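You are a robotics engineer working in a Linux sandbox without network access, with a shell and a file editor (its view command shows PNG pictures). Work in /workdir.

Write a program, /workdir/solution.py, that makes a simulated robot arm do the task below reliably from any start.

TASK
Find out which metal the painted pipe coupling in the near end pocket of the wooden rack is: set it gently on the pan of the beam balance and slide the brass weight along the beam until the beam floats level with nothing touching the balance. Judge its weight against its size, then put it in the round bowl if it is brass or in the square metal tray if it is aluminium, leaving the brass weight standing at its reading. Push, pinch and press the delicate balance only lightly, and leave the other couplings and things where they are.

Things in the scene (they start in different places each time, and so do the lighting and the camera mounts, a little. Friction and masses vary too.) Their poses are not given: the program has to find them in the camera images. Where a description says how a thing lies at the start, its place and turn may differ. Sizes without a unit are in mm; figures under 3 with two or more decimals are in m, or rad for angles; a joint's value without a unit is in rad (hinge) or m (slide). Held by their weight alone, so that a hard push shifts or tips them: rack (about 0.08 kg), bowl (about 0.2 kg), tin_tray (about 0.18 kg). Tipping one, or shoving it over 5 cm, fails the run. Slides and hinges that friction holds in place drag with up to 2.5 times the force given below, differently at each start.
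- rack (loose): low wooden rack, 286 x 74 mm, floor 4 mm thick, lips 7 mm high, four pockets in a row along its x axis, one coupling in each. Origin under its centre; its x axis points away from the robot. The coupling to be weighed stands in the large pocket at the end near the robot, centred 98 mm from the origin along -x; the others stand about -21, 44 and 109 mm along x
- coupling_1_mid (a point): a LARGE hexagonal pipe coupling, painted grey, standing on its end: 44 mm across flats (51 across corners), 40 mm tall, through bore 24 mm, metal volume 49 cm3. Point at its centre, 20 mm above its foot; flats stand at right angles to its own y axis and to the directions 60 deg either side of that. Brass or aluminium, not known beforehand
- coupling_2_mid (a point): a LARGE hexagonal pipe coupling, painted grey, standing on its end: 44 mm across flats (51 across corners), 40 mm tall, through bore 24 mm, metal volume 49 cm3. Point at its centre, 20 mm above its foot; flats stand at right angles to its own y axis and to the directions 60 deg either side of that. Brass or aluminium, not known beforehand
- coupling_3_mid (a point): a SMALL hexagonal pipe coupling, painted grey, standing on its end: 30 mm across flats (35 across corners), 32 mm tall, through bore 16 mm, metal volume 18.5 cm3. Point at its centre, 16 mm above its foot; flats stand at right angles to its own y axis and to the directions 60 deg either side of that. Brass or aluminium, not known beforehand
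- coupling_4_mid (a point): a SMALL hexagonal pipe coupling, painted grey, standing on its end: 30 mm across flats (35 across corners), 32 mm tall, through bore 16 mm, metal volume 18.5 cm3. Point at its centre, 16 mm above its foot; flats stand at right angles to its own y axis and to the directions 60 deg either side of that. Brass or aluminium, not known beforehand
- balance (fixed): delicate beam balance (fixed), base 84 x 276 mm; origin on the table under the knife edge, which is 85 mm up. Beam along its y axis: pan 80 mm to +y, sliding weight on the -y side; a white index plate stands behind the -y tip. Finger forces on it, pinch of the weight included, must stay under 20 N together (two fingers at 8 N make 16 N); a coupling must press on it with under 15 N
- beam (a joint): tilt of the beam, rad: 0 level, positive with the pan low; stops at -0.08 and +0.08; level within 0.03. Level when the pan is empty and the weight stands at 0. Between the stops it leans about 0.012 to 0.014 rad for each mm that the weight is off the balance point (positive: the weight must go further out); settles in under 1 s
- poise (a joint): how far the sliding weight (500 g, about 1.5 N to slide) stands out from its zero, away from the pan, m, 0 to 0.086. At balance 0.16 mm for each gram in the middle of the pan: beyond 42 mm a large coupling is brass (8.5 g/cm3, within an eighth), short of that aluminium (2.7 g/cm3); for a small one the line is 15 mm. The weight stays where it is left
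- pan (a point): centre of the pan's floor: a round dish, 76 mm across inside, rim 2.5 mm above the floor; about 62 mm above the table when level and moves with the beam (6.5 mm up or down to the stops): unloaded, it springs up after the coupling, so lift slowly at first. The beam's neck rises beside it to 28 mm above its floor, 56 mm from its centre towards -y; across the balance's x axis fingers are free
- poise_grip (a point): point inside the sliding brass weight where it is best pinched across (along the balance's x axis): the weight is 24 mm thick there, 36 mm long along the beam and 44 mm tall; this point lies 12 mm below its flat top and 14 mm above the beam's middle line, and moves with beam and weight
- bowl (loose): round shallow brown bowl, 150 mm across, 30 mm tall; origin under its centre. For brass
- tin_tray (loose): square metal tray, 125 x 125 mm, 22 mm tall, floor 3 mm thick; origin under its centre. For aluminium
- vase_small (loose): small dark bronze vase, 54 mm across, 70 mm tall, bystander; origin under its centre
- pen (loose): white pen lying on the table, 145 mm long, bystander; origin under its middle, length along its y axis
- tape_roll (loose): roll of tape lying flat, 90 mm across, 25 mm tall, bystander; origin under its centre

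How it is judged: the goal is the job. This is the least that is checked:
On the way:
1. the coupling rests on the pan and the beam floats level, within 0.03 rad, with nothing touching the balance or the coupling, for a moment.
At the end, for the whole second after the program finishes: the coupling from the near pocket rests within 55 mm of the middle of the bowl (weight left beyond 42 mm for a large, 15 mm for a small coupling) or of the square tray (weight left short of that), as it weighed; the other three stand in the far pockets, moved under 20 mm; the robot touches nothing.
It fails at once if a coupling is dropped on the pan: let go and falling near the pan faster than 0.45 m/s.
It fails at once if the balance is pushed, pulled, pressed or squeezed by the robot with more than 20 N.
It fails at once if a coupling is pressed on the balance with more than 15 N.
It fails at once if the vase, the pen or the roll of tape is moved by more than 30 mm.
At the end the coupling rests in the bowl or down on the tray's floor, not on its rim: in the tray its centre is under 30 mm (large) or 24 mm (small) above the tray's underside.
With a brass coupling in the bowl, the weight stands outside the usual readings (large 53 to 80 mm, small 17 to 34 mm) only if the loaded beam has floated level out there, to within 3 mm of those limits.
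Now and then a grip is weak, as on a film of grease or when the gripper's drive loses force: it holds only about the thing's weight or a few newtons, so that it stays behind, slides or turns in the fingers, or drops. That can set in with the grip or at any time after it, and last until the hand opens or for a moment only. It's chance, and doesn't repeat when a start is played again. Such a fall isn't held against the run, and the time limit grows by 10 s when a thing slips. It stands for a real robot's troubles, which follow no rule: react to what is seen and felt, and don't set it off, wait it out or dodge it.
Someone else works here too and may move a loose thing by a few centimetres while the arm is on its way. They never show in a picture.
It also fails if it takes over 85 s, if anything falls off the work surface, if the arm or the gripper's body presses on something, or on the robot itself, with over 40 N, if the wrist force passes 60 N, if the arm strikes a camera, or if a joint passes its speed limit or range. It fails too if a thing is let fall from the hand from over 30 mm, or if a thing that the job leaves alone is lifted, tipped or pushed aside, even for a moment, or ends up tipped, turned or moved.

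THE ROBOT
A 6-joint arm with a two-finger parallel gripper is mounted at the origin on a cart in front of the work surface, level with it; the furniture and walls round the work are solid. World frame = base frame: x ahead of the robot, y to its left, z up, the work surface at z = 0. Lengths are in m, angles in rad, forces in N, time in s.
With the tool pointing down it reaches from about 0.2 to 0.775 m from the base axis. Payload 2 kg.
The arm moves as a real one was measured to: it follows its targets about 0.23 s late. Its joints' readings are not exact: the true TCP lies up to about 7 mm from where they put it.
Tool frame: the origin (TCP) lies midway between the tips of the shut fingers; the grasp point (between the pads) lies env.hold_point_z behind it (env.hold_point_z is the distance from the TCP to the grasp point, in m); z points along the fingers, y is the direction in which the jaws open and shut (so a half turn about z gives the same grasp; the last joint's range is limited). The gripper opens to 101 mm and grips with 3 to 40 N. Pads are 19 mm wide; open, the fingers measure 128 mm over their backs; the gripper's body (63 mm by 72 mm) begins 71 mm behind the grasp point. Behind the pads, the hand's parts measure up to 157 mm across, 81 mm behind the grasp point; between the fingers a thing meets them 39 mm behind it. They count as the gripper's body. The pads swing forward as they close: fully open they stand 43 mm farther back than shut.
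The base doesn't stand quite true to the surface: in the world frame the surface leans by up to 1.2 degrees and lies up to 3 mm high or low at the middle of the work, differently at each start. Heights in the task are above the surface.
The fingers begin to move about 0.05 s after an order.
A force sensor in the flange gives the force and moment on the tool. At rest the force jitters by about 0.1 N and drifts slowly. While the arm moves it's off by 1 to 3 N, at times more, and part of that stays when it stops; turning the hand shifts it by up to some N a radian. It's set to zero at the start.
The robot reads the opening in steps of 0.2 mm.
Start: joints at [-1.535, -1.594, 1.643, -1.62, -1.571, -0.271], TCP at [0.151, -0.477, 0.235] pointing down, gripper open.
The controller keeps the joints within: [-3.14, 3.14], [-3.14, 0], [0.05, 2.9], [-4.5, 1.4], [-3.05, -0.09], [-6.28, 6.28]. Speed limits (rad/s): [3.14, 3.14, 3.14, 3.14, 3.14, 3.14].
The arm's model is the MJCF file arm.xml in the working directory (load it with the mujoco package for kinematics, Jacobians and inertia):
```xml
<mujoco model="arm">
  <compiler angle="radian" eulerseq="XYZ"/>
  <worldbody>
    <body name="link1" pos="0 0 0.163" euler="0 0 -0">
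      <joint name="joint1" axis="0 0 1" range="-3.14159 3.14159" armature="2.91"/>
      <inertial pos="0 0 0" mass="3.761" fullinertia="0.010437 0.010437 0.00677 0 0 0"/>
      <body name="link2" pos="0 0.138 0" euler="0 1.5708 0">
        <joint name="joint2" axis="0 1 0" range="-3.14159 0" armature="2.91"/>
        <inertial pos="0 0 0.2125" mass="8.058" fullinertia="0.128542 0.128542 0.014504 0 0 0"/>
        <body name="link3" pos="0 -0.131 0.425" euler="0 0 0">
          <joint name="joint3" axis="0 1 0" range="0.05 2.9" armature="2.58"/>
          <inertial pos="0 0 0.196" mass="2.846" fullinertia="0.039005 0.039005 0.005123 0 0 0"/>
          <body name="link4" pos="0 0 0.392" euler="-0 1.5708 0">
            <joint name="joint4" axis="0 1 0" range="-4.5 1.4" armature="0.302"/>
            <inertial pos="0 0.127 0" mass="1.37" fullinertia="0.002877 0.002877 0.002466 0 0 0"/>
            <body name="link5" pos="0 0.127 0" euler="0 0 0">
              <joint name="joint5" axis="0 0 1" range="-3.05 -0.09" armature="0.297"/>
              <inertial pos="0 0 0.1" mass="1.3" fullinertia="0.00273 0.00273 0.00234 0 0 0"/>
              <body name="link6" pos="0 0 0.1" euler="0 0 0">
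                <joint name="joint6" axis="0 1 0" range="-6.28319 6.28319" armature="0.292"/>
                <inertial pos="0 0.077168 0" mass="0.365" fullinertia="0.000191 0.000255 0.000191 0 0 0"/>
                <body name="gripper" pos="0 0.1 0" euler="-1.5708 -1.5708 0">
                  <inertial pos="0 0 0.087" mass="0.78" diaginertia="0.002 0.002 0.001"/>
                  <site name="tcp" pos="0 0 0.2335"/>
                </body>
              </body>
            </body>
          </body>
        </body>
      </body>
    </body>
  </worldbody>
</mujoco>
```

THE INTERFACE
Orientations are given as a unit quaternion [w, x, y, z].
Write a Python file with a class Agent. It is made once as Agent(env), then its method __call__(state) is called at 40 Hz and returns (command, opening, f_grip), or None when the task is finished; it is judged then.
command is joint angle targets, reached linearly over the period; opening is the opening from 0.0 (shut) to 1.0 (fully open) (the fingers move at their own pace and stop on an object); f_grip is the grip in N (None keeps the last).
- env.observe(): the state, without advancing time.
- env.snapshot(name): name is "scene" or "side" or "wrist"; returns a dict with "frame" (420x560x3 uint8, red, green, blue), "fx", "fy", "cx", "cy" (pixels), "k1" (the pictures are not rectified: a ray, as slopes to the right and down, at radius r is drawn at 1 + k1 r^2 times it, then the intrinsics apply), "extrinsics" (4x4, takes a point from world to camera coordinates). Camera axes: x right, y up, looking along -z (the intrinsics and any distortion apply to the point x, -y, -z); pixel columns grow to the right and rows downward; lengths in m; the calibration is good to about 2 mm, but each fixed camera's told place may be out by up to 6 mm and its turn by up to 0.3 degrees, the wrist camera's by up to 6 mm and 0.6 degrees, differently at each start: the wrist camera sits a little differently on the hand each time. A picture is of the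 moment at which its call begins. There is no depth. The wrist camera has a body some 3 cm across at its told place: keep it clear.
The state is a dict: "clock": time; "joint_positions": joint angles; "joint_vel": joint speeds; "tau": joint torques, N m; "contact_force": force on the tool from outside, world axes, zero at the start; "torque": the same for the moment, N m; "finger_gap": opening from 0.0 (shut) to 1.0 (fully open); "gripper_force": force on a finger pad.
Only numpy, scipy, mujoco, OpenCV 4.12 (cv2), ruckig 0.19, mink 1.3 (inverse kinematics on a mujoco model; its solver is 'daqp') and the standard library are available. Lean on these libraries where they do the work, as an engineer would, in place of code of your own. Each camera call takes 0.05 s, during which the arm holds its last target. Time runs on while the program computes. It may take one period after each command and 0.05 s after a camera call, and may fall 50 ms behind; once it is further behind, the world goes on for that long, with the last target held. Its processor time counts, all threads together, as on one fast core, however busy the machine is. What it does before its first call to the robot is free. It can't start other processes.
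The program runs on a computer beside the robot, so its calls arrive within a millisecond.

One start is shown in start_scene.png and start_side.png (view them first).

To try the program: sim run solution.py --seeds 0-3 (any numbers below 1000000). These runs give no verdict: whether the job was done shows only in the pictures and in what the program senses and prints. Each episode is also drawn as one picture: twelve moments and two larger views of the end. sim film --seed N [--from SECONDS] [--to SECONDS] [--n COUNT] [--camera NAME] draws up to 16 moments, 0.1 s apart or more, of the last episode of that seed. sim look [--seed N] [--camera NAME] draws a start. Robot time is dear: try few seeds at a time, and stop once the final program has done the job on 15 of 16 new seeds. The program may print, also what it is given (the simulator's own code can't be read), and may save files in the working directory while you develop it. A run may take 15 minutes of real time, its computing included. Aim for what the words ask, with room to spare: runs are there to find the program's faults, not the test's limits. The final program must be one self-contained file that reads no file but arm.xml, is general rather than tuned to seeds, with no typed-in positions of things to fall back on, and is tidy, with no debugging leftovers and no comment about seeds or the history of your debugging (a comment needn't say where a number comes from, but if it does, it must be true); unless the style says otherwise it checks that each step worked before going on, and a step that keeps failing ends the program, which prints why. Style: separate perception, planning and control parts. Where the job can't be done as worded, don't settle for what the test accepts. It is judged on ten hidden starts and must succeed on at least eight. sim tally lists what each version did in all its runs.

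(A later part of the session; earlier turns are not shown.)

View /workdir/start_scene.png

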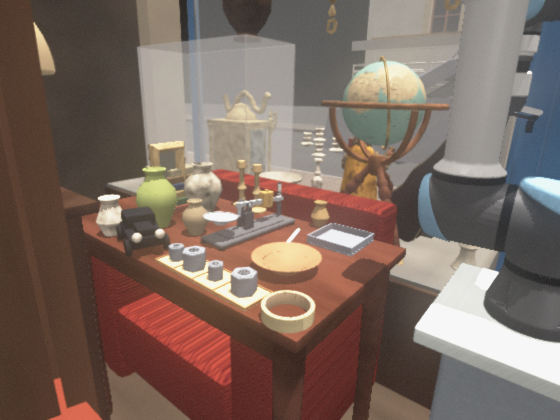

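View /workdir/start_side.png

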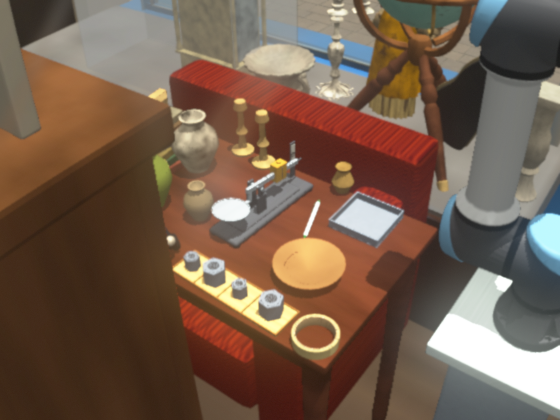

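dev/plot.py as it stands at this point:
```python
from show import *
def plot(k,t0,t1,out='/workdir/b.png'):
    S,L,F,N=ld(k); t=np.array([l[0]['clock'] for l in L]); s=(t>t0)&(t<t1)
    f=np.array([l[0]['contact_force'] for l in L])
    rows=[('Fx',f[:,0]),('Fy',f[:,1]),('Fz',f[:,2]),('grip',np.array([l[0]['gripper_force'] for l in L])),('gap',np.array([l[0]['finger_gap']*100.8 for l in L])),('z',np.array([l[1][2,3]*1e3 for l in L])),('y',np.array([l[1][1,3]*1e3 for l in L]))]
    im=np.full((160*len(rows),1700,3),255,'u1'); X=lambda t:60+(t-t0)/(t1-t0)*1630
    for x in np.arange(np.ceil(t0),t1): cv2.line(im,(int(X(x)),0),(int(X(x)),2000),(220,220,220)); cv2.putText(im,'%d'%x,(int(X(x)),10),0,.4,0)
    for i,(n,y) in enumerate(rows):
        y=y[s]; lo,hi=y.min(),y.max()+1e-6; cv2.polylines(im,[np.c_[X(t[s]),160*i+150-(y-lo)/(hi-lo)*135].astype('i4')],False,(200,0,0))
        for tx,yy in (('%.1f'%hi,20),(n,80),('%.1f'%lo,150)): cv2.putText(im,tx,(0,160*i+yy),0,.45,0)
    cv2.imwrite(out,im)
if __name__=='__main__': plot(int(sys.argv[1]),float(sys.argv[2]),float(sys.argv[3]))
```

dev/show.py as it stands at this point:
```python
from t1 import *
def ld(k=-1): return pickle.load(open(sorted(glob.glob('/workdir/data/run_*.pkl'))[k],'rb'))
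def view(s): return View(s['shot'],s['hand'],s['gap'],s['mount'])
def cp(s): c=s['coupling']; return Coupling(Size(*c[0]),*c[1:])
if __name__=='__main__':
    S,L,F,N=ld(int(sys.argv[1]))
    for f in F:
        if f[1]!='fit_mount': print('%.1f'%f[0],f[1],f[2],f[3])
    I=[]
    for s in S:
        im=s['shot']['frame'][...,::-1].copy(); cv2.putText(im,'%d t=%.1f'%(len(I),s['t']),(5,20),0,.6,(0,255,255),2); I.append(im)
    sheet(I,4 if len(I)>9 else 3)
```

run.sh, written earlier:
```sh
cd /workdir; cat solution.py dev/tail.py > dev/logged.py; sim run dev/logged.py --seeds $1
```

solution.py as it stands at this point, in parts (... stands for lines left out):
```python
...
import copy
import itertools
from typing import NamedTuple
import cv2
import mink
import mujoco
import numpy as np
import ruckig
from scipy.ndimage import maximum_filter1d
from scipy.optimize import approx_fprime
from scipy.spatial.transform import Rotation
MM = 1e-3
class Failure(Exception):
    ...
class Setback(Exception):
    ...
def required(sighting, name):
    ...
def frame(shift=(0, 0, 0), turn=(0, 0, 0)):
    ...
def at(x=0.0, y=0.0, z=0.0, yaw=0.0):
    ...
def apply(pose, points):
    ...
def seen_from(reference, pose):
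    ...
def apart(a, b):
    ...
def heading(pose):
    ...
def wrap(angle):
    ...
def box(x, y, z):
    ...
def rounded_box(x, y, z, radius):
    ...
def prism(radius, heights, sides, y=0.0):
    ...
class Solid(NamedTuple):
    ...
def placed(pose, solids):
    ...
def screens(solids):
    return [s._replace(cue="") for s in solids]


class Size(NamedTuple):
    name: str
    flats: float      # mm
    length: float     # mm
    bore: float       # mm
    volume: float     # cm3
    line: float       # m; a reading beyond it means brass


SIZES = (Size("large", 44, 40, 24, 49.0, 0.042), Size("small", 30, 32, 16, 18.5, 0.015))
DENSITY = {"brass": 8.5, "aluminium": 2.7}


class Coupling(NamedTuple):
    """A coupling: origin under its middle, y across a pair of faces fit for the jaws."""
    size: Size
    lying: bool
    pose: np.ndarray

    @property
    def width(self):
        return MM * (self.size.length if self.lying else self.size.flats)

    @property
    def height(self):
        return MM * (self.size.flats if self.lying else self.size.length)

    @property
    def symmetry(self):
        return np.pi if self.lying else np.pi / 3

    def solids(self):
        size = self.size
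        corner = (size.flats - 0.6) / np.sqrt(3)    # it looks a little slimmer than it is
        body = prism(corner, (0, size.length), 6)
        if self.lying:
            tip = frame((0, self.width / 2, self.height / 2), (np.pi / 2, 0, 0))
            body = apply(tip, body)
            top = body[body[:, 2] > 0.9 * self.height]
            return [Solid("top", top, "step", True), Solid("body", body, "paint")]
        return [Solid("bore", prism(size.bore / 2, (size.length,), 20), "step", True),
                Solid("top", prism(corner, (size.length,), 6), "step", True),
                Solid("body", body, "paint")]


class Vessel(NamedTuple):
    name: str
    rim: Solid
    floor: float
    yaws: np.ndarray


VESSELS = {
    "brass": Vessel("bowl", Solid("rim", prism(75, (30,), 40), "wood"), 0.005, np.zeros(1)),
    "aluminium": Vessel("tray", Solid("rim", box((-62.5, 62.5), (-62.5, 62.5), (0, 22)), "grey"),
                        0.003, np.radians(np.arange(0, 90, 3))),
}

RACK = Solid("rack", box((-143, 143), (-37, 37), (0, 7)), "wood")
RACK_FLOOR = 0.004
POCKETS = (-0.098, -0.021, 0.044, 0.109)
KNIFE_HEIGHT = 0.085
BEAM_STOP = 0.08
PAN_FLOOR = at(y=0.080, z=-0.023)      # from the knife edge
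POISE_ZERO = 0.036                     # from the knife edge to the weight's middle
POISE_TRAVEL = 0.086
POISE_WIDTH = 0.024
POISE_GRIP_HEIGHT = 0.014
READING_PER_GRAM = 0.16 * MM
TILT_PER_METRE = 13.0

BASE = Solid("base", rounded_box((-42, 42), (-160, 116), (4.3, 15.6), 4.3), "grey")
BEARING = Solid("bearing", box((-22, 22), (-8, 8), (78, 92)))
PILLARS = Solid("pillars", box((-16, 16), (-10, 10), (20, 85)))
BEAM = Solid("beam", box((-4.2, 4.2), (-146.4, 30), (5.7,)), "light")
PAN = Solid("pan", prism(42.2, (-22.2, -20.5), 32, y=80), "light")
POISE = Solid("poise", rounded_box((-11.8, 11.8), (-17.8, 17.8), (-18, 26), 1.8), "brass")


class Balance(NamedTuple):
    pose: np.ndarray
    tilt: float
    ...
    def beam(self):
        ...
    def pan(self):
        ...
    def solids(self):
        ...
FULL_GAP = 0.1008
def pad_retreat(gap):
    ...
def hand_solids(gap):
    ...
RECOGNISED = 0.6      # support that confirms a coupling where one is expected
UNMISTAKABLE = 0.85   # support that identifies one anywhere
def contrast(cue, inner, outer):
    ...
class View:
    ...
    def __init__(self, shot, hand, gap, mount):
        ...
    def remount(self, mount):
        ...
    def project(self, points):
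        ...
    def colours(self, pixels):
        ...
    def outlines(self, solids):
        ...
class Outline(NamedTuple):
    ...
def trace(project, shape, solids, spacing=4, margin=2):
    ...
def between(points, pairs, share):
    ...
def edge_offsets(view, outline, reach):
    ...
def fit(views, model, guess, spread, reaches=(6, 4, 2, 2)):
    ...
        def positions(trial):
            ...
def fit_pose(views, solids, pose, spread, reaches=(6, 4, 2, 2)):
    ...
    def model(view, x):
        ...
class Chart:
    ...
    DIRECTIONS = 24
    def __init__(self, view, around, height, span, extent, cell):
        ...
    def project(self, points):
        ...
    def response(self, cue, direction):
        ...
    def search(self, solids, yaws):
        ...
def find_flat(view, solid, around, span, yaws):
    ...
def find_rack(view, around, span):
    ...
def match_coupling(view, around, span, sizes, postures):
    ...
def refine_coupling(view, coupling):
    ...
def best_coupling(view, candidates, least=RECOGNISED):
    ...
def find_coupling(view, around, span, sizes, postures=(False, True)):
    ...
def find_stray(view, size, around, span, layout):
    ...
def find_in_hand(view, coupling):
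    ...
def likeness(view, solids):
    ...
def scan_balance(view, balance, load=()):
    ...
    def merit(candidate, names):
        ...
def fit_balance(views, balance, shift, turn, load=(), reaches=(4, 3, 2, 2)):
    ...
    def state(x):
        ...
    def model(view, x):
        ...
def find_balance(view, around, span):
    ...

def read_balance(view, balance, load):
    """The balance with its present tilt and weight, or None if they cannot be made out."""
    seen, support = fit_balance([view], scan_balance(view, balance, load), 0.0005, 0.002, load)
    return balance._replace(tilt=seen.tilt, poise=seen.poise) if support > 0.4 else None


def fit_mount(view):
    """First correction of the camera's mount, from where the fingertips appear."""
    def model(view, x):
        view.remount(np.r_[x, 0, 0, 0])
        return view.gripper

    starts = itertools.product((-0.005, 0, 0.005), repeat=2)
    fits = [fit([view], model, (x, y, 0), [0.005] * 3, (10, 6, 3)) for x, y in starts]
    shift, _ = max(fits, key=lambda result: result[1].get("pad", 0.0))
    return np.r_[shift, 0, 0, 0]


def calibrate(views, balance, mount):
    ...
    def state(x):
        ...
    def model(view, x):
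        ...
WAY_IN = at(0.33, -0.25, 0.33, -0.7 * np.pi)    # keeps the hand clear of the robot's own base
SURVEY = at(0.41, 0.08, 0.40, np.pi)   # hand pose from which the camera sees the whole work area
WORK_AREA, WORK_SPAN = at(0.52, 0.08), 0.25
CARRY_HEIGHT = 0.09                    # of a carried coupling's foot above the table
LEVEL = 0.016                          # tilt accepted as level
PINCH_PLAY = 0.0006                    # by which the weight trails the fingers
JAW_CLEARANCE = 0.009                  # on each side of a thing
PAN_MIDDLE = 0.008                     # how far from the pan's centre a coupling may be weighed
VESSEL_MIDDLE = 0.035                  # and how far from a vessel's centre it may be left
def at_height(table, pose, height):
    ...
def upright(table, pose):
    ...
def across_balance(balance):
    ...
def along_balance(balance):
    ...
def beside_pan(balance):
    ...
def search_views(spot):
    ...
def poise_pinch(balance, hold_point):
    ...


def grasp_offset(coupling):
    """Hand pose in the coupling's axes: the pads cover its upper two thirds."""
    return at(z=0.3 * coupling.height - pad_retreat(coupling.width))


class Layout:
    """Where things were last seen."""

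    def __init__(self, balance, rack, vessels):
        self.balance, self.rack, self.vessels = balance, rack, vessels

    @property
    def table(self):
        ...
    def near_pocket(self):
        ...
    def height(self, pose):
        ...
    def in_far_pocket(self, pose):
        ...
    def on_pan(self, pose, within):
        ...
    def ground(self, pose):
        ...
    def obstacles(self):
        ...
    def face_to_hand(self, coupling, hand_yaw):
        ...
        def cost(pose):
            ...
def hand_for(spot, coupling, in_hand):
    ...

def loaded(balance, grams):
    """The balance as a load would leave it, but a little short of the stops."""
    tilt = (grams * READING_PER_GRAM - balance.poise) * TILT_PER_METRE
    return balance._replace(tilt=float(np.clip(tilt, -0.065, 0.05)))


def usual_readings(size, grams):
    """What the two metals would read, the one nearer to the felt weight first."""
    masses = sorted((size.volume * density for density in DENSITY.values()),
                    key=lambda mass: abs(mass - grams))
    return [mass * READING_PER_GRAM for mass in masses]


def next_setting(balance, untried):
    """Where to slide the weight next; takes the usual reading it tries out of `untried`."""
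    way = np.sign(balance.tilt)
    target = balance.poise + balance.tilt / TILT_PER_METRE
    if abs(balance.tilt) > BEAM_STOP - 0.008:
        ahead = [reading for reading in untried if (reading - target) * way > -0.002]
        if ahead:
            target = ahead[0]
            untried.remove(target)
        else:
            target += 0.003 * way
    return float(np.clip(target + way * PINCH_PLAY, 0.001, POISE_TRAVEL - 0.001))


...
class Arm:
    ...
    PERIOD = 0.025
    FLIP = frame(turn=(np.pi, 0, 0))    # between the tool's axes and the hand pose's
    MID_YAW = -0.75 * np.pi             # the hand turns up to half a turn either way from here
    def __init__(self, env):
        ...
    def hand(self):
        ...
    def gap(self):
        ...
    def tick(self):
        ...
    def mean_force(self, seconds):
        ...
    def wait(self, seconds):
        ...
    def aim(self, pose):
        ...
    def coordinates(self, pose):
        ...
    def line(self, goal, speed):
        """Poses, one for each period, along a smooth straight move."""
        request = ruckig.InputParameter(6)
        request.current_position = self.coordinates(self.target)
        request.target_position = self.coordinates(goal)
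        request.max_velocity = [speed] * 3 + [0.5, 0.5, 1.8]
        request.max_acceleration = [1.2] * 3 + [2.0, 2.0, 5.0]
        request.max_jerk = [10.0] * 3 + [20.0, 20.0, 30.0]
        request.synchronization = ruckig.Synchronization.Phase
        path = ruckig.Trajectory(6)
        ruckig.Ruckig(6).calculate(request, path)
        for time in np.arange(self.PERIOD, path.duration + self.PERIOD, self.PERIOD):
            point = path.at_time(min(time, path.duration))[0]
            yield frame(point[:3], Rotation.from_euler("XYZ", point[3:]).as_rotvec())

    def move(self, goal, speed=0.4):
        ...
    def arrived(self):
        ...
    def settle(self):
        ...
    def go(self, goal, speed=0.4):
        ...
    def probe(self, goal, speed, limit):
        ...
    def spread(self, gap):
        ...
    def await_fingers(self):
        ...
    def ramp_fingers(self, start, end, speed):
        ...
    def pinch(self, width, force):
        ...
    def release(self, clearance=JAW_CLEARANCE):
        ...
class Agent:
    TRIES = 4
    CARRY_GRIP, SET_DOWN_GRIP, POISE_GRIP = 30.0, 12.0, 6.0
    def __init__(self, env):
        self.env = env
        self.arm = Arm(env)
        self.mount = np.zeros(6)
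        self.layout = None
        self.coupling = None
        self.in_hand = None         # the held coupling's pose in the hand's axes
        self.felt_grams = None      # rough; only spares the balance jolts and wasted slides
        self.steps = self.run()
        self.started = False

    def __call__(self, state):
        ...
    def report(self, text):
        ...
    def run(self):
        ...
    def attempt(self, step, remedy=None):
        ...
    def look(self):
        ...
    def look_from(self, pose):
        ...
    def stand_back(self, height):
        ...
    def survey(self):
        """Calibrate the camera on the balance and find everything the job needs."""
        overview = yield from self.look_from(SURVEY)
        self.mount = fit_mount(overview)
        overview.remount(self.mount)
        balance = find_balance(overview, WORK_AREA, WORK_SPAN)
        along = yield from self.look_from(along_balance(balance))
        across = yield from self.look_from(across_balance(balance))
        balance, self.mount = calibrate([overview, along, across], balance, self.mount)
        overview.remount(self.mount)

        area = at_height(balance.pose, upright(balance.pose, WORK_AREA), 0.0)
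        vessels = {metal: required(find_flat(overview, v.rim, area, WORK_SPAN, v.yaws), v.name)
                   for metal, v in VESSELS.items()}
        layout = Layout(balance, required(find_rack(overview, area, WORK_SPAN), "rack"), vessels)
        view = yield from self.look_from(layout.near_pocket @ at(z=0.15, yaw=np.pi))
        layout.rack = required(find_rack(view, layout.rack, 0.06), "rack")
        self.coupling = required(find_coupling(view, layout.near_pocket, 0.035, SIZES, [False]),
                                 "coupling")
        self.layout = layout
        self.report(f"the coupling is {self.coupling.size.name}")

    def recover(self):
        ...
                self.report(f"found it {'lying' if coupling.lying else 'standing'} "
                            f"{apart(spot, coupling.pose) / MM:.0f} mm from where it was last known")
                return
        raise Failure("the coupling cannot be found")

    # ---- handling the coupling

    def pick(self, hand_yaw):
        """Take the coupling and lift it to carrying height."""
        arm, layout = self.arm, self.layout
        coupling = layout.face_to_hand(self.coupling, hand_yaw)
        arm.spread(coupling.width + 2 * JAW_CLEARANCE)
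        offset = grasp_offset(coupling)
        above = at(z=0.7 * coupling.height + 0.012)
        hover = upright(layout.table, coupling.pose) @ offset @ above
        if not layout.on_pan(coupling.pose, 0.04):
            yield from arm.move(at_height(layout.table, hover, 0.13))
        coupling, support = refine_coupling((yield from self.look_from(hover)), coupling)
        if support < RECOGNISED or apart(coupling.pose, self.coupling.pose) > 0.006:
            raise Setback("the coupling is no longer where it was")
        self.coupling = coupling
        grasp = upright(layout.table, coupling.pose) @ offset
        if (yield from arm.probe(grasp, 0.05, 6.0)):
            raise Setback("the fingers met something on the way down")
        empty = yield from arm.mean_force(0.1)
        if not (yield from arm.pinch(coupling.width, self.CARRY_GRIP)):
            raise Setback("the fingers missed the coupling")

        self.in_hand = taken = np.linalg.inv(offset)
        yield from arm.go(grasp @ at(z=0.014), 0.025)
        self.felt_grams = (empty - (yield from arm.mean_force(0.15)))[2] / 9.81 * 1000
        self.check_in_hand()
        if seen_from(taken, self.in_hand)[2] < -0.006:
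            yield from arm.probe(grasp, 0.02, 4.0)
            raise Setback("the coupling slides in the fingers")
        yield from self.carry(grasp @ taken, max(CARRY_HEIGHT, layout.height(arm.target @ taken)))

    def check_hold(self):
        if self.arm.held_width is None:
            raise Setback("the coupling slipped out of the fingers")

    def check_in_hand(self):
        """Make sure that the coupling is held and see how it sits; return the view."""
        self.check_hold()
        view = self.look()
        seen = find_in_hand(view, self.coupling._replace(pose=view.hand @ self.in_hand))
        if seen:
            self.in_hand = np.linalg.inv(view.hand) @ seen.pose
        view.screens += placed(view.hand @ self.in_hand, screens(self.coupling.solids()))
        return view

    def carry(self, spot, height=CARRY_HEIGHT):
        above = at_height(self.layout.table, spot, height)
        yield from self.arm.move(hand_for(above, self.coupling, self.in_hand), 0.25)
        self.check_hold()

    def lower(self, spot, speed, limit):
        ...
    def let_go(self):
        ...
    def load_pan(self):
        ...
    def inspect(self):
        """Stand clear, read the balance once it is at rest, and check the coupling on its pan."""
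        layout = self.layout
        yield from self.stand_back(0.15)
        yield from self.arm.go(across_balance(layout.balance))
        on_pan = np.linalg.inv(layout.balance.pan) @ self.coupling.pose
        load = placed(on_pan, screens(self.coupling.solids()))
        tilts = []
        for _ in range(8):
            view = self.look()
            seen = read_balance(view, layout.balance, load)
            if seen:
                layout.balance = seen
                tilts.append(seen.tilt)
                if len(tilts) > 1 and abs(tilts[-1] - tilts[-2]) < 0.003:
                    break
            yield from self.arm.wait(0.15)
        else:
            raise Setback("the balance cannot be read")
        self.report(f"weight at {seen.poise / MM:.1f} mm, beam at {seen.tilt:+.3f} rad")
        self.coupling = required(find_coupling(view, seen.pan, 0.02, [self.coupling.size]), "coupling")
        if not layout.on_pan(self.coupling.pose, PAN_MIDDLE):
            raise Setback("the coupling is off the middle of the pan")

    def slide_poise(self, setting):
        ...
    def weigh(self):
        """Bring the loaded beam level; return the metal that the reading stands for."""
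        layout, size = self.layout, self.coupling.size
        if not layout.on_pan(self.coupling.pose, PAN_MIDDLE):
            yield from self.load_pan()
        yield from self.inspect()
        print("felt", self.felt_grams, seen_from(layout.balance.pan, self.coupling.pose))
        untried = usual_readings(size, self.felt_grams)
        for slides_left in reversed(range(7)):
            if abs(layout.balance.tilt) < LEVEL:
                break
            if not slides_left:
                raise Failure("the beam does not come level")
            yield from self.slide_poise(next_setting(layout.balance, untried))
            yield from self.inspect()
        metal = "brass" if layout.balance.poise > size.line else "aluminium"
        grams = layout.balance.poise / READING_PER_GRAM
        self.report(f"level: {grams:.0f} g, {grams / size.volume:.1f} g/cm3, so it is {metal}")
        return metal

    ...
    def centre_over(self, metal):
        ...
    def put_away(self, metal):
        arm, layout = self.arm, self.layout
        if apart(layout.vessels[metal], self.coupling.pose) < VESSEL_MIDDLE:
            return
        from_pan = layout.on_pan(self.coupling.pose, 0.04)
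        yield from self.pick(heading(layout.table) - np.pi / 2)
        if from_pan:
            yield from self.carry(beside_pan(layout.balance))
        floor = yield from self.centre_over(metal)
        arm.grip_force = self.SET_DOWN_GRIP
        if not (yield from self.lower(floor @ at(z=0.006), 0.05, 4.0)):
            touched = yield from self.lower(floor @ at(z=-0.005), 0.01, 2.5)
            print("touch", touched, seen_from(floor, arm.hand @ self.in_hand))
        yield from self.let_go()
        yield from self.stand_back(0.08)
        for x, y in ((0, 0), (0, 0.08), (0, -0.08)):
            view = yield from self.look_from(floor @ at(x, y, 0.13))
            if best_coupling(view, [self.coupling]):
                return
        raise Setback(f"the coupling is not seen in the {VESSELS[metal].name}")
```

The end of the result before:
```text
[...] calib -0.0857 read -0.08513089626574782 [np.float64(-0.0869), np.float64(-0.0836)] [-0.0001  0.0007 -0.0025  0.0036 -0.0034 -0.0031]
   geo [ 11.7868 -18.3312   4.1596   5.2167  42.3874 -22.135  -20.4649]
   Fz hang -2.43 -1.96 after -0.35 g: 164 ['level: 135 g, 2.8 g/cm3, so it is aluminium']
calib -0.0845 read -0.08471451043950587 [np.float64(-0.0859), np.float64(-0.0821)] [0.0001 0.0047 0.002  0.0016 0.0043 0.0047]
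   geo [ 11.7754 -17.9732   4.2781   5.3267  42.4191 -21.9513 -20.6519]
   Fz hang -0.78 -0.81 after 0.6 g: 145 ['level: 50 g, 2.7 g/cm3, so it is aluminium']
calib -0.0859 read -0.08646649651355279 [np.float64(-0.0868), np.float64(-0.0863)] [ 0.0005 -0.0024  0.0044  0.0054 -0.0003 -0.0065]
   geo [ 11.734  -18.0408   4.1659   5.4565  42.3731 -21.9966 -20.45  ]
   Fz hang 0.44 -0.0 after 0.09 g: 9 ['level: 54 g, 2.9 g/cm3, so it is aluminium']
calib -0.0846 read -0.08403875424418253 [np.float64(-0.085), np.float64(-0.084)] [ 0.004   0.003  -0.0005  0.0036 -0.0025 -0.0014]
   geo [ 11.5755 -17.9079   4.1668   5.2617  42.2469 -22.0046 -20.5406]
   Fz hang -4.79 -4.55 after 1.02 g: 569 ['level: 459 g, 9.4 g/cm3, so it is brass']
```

```bash
cd /workdir; cat > dev/ed.py <<'E'
s=open('/workdir/solution.py').read()
def rep(a,b):
    global s
    assert s.count(a)==1,(a,s.count(a)); s=s.replace(a,b)
def cut(a,b,new):
    global s
    i=s.index(a); j=s.index(b,i) if b else len(s); s=s[:i]+new+s[j:]
def save(): open('/workdir/solution.py','w').write(s)
E
cd dev; python - <<'E'
from ed import *
rep('(-146.4, 30), (5.7,)','(-146.4, 30), (5.3,)')
rep('prism(42.2, (-22.2, -20.5)','prism(42.3, (-22, -20.5)')
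rep('"wood"), 0.005,','"wood"), 0.009,')
rep('''    """The balance as a load would leave it, but a little short of the stops."""''','''    """The balance as far as a load is lowered with it: just off the top stop, at most level."""''')
rep('-0.065, 0.05)','-0.072, 0.0)')
cut('def usual_readings','def next_setting','''def usual_readings(size):
    return [size.volume * density * READING_PER_GRAM for density in DENSITY.values()]


''')
rep('target = ahead[0]','target = min(ahead, key=lambda reading: abs(reading - balance.poise))')
rep('usual_readings(size, self.felt_grams)','usual_readings(size)')
rep('BEAM_STOP - 0.008','BEAM_STOP - 0.006')
rep('# rough; only spares the balance jolts and wasted slides','# too rough to judge by; tells how far the pan will sink')
rep('''        self.steps = self.run()''','''        self.tilt_error = 0.0       # of the tilt as seen from beside the balance
        self.steps = self.run()''')
rep('''        overview.remount(self.mount)

        area''','''        for view in (overview, across):
            view.remount(self.mount)
        self.tilt_error = zero_error(required(read_balance(across, balance, []), "beam"))

        area''')
rep('''def fit_mount''','''def zero_error(unloaded):
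    """What the tilt is misread by, going by an empty balance whose weight holds it on the stop."""
    error = unloaded.tilt + BEAM_STOP
    return error if unloaded.poise > 0.01 and abs(error) < 0.015 else 0.0


def fit_mount''')
rep('''                layout.balance = seen
''','''                layout.balance = seen = seen._replace(tilt=seen.tilt - self.tilt_error)
''')
rep('[0.5, 0.5, 1.8]','[0.5, 0.5, 2.2]'); rep('[2.0, 2.0, 5.0]','[2.0, 2.0, 7.0]'); rep('20.0, 30.0]','20.0, 50.0]')
cut('    def pick(','    def check_hold','''    def pick(self, hand_yaw):
        """Take the coupling and lift it to carrying height."""
        arm, layout = self.arm, self.layout
        if not layout.on_pan(self.coupling.pose, 0.04):
            hover = hover_over(layout.table, layout.face_to_hand(self.coupling, hand_yaw))
            arm.spread(self.coupling.width + 2 * JAW_CLEARANCE)
            yield from arm.move(at_height(layout.table, hover, 0.13))
        for _ in range(2):
            if (yield from self.take(hand_yaw)):
                foot = arm.target @ self.in_hand
                yield from self.carry(upright(layout.table, foot), max(CARRY_HEIGHT, layout.height(foot)))
                return
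            self.report("the grip is weak; letting go to grip again")
        raise Setback("the coupling keeps sliding in the fingers")

    def take(self, hand_yaw):
        """Grasp the coupling and lift it a little; if it does not come along, let go and return False."""
        arm, layout = self.arm, self.layout
        coupling = layout.face_to_hand(self.coupling, hand_yaw)
        arm.spread(coupling.width + 2 * JAW_CLEARANCE)
        view = yield from self.look_from(hover_over(layout.table, coupling))
        seen = find_coupling(view, coupling.pose, 0.012, [coupling.size], [coupling.lying])
        self.coupling = coupling = layout.face_to_hand(required(seen, "coupling"), heading(coupling.pose))
        grasp = upright(layout.table, coupling.pose) @ grasp_offset(coupling)
        if np.linalg.norm(seen_from(grasp, arm.target)[:2]) > 0.003:
            yield from arm.go(hover_over(layout.table, coupling))
        if (yield from arm.probe(grasp, 0.05, 6.0)):
            raise Setback("the fingers met something on the way down")
        empty = yield from arm.mean_force(0.1)
        if not (yield from arm.pinch(coupling.width, self.CARRY_GRIP)):
            raise Setback("the fingers missed the coupling")

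        self.in_hand = taken = np.linalg.inv(grasp_offset(coupling))
        yield from arm.go(grasp @ at(z=0.014), 0.025)
        self.felt_grams = (empty - (yield from arm.mean_force(0.1)))[2] / 9.81 * 1000
        self.check_in_hand()
        slid = -seen_from(taken, self.in_hand)[2]
        if slid < 0.005:
            return True
        yield from arm.probe(grasp @ at(z=min(slid, 0.014)), 0.015, 4.0)
        yield from arm.release()
        return False

''')
rep('''class Layout:''','''def hover_over(table, coupling):
    """Hand pose with the fingertips just above the coupling, ready to go down round it."""
    return upright(table, coupling.pose) @ grasp_offset(coupling) @ at(z=0.7 * coupling.height + 0.012)


class Layout:''')
rep('floor @ at(z=0.006), 0.05, 4.0','floor @ at(z=0.003), 0.05, 4.0')
rep('floor @ at(z=-0.005), 0.01, 2.5','floor @ at(z=-0.004), 0.006, 2.5')
rep('''        print("felt", self.felt_grams, seen_from(layout.balance.pan, self.coupling.pose))
''','''        print("felt", round(self.felt_grams), seen_from(layout.balance.pan, self.coupling.pose).round(4), round(self.tilt_error,4))
''')
rep('arm.hand @ self.in_hand))\n        yield from self.let_go','arm.hand @ self.in_hand).round(4))\n        yield from self.let_go')
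save()
E
bash run.sh 5-10
```

```text
seed 5: ran (45.65 s, 0.42 s of it while the program computed)
  peaks (forces smoothed over 0.04 s; joint_speed as a share of its limit): {'wrist_N': 9.26, 'joint_speed': 0.83}
  printed:
      8.6 s  the coupling is large
     21.6 s  weight at 43.3 mm, beam at -0.081 rad
    felt 257 [-0.0001 -0.0027  0.0001] -0.002
     30.2 s  weight at 21.2 mm, beam at -0.003 rad
     30.2 s  level: 132 g, 2.7 g/cm3, so it is aluminium
    touch True [ 0.0002  0.0002 -0.0028]
     44.3 s  done: the coupling is in the tray
    data/run_17992226899.pkl
seed 6: ran (53.16 s, 0.43 s of it while the program computed)
  peaks (forces smoothed over 0.04 s; joint_speed as a share of its limit): {'wrist_N': 9.59, 'joint_speed': 0.82}
  printed:
      8.5 s  the coupling is small
     21.1 s  weight at 42.8 mm, beam at -0.078 rad
    felt 137 [ 0.0003 -0.0023 -0.    ] -0.0059
     29.7 s  weight at 25.7 mm, beam at -0.078 rad
     38.3 s  weight at 8.3 mm, beam at +0.005 rad
     38.3 s  level: 52 g, 2.8 g/cm3, so it is aluminium
    touch True [ 0.      0.0003 -0.0024]
     51.8 s  done: the coupling is in the tray
    data/run_17992227081.pkl
seed 7: ran (55.78 s, 0.46 s of it while the program computed)
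  peaks (forces smoothed over 0.04 s; joint_speed as a share of its limit): {'wrist_N': 4.94, 'joint_speed': 0.82}
  printed:
      8.5 s  the coupling is large
     23.0 s  weight at 47.0 mm, beam at +0.079 rad
    felt 405 [-0.0002 -0.0017 -0.0002] -0.0027
     31.7 s  weight at 66.0 mm, beam at -0.059 rad
     39.9 s  weight at 61.8 mm, beam at -0.007 rad
     39.9 s  level: 386 g, 7.9 g/cm3, so it is brass
    touch True [-0.0001 -0.0001 -0.0011]
     54.4 s  done: the coupling is in the bowl
    data/run_17992227015.pkl
seed 8: ran (44.26 s, 0.43 s of it while the program computed)
  peaks (forces smoothed over 0.04 s; joint_speed as a share of its limit): {'wrist_N': 5.85, 'joint_speed': 0.82}; upsets: ['bowl was moved 16 mm at 9.7 s']
  printed:
      8.5 s  the coupling is large
     21.0 s  weight at 36.1 mm, beam at -0.080 rad
    felt 193 [ 0.0002 -0.0025 -0.0001] -0.0044
     29.4 s  weight at 21.6 mm, beam at -0.006 rad
     29.4 s  level: 135 g, 2.8 g/cm3, so it is aluminium
    touch True [0.0001 0.0001 0.0011]
     42.9 s  done: the coupling is in the tray
    data/run_17992226973.pkl
seed 9: ran (69.22 s, 0.52 s of it while the program computed)
  peaks (forces smoothed over 0.04 s; joint_speed as a share of its limit): {'wrist_N': 9.47, 'joint_speed': 0.82}; upsets: ['bowl was moved 22 mm at 9.8 s']
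  printed:
      8.5 s  the coupling is large
     21.1 s  weight at 49.0 mm, beam at -0.082 rad
    felt 219 [-0.0001 -0.0029 -0.0001] -0.0093
     25.9 s  the weight resists
     29.0 s  weight at 47.6 mm, beam at -0.081 rad
     33.7 s  the weight resists
     36.7 s  weight at 46.9 mm, beam at -0.081 rad
     41.4 s  the weight resists
     44.5 s  weight at 46.2 mm, beam at -0.082 rad
     49.2 s  the weight resists
     52.3 s  weight at 45.4 mm, beam at -0.081 rad
     57.0 s  the weight resists
     60.0 s  weight at 44.7 mm, beam at -0.082 rad
     64.7 s  the weight resists
     67.8 s  weight at 44.0 mm, beam at -0.082 rad
     67.8 s  giving up: the beam does not come level
    data/run_17992227749.pkl
seed 10: ran (64.21 s, 0.41 s of it while the program computed)
  peaks (forces smoothed over 0.04 s; joint_speed as a share of its limit): {'wrist_N': 5.77, 'joint_speed': 0.82}
  printed:
      8.4 s  the coupling is large
     23.0 s  weight at 50.3 mm, beam at +0.079 rad
    felt 543 [-0.0007 -0.0024 -0.0001] -0.0027
     31.6 s  weight at 66.4 mm, beam at +0.076 rad
     39.9 s  weight at 74.7 mm, beam at -0.021 rad
     48.0 s  weight at 73.2 mm, beam at -0.003 rad
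     48.0 s  level: 458 g, 9.3 g/cm3, so it is brass
    touch True [ 0.     -0.0002 -0.    ]
     62.9 s  done: the coupling is in the bowl
    data/run_17992227819.pkl
seed 5 drawn, picture: /workdir/pics/film_14_5.png
seed 6 drawn, picture: /workdir/pics/film_14_6.png
seed 7 drawn, picture: /workdir/pics/film_14_7.png
seed 8 drawn, picture: /workdir/pics/film_14_8.png
seed 9 drawn, picture: /workdir/pics/film_14_9.png
seed 10 drawn, picture: /workdir/pics/film_14_10.png
6 run
```

```bash
cd /workdir/dev; python plot.py -2 21 38; python show.py -2 | grep -E "calib|fit_bal" | cut -c1-200 | head -5; python -c "
import cv2; i=cv2.imread('../a.png'); cv2.imwrite('../a.png',i[:1260])"; cd ..; sim film --seed 9 --from 23.5 --to 26.5 --n 6 --camera wrist
```

View /workdir/b.png

View /workdir/a.png

```text
6.7 calibrate {'beam': 0.97, 'poise': 0.92, 'base': 0.94, 'pad': 0.7, 'pan': 0.99} [-0.002   0.0017 -0.0019 -0.0024  0.0016  0.003   0.0002 -0.0008 -0.0001 -0.0214  0.0063 -0.0102 -0.0878  0.0488]
6.7 fit_balance {'beam': 0.97, 'pan': 1.0, 'base': 0.9, 'poise': 0.87} [-0.0001  0.0001  0.0001 -0.0005  0.0004  0.0004 -0.0893  0.0489]
20.9 fit_balance {'beam': 0.95, 'pan': 0.98, 'base': 0.9, 'poise': 0.87} [ 0.     -0.      0.0001 -0.0004 -0.      0.0012 -0.0916  0.049 ]
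21.1 fit_balance {'beam': 0.95, 'pan': 0.98, 'base': 0.95, 'poise': 0.89} [-0.     -0.      0.0002 -0.0002  0.0001  0.0008 -0.0911  0.049 ]
28.8 fit_balance {'beam': 0.96, 'pan': 0.98, 'base': 0.96, 'poise': 0.89} [-0.      0.0001  0.0001 -0.0003  0.0002  0.0007 -0.0906  0.0476]
picture: /workdir/pics/part_0_9.png
```

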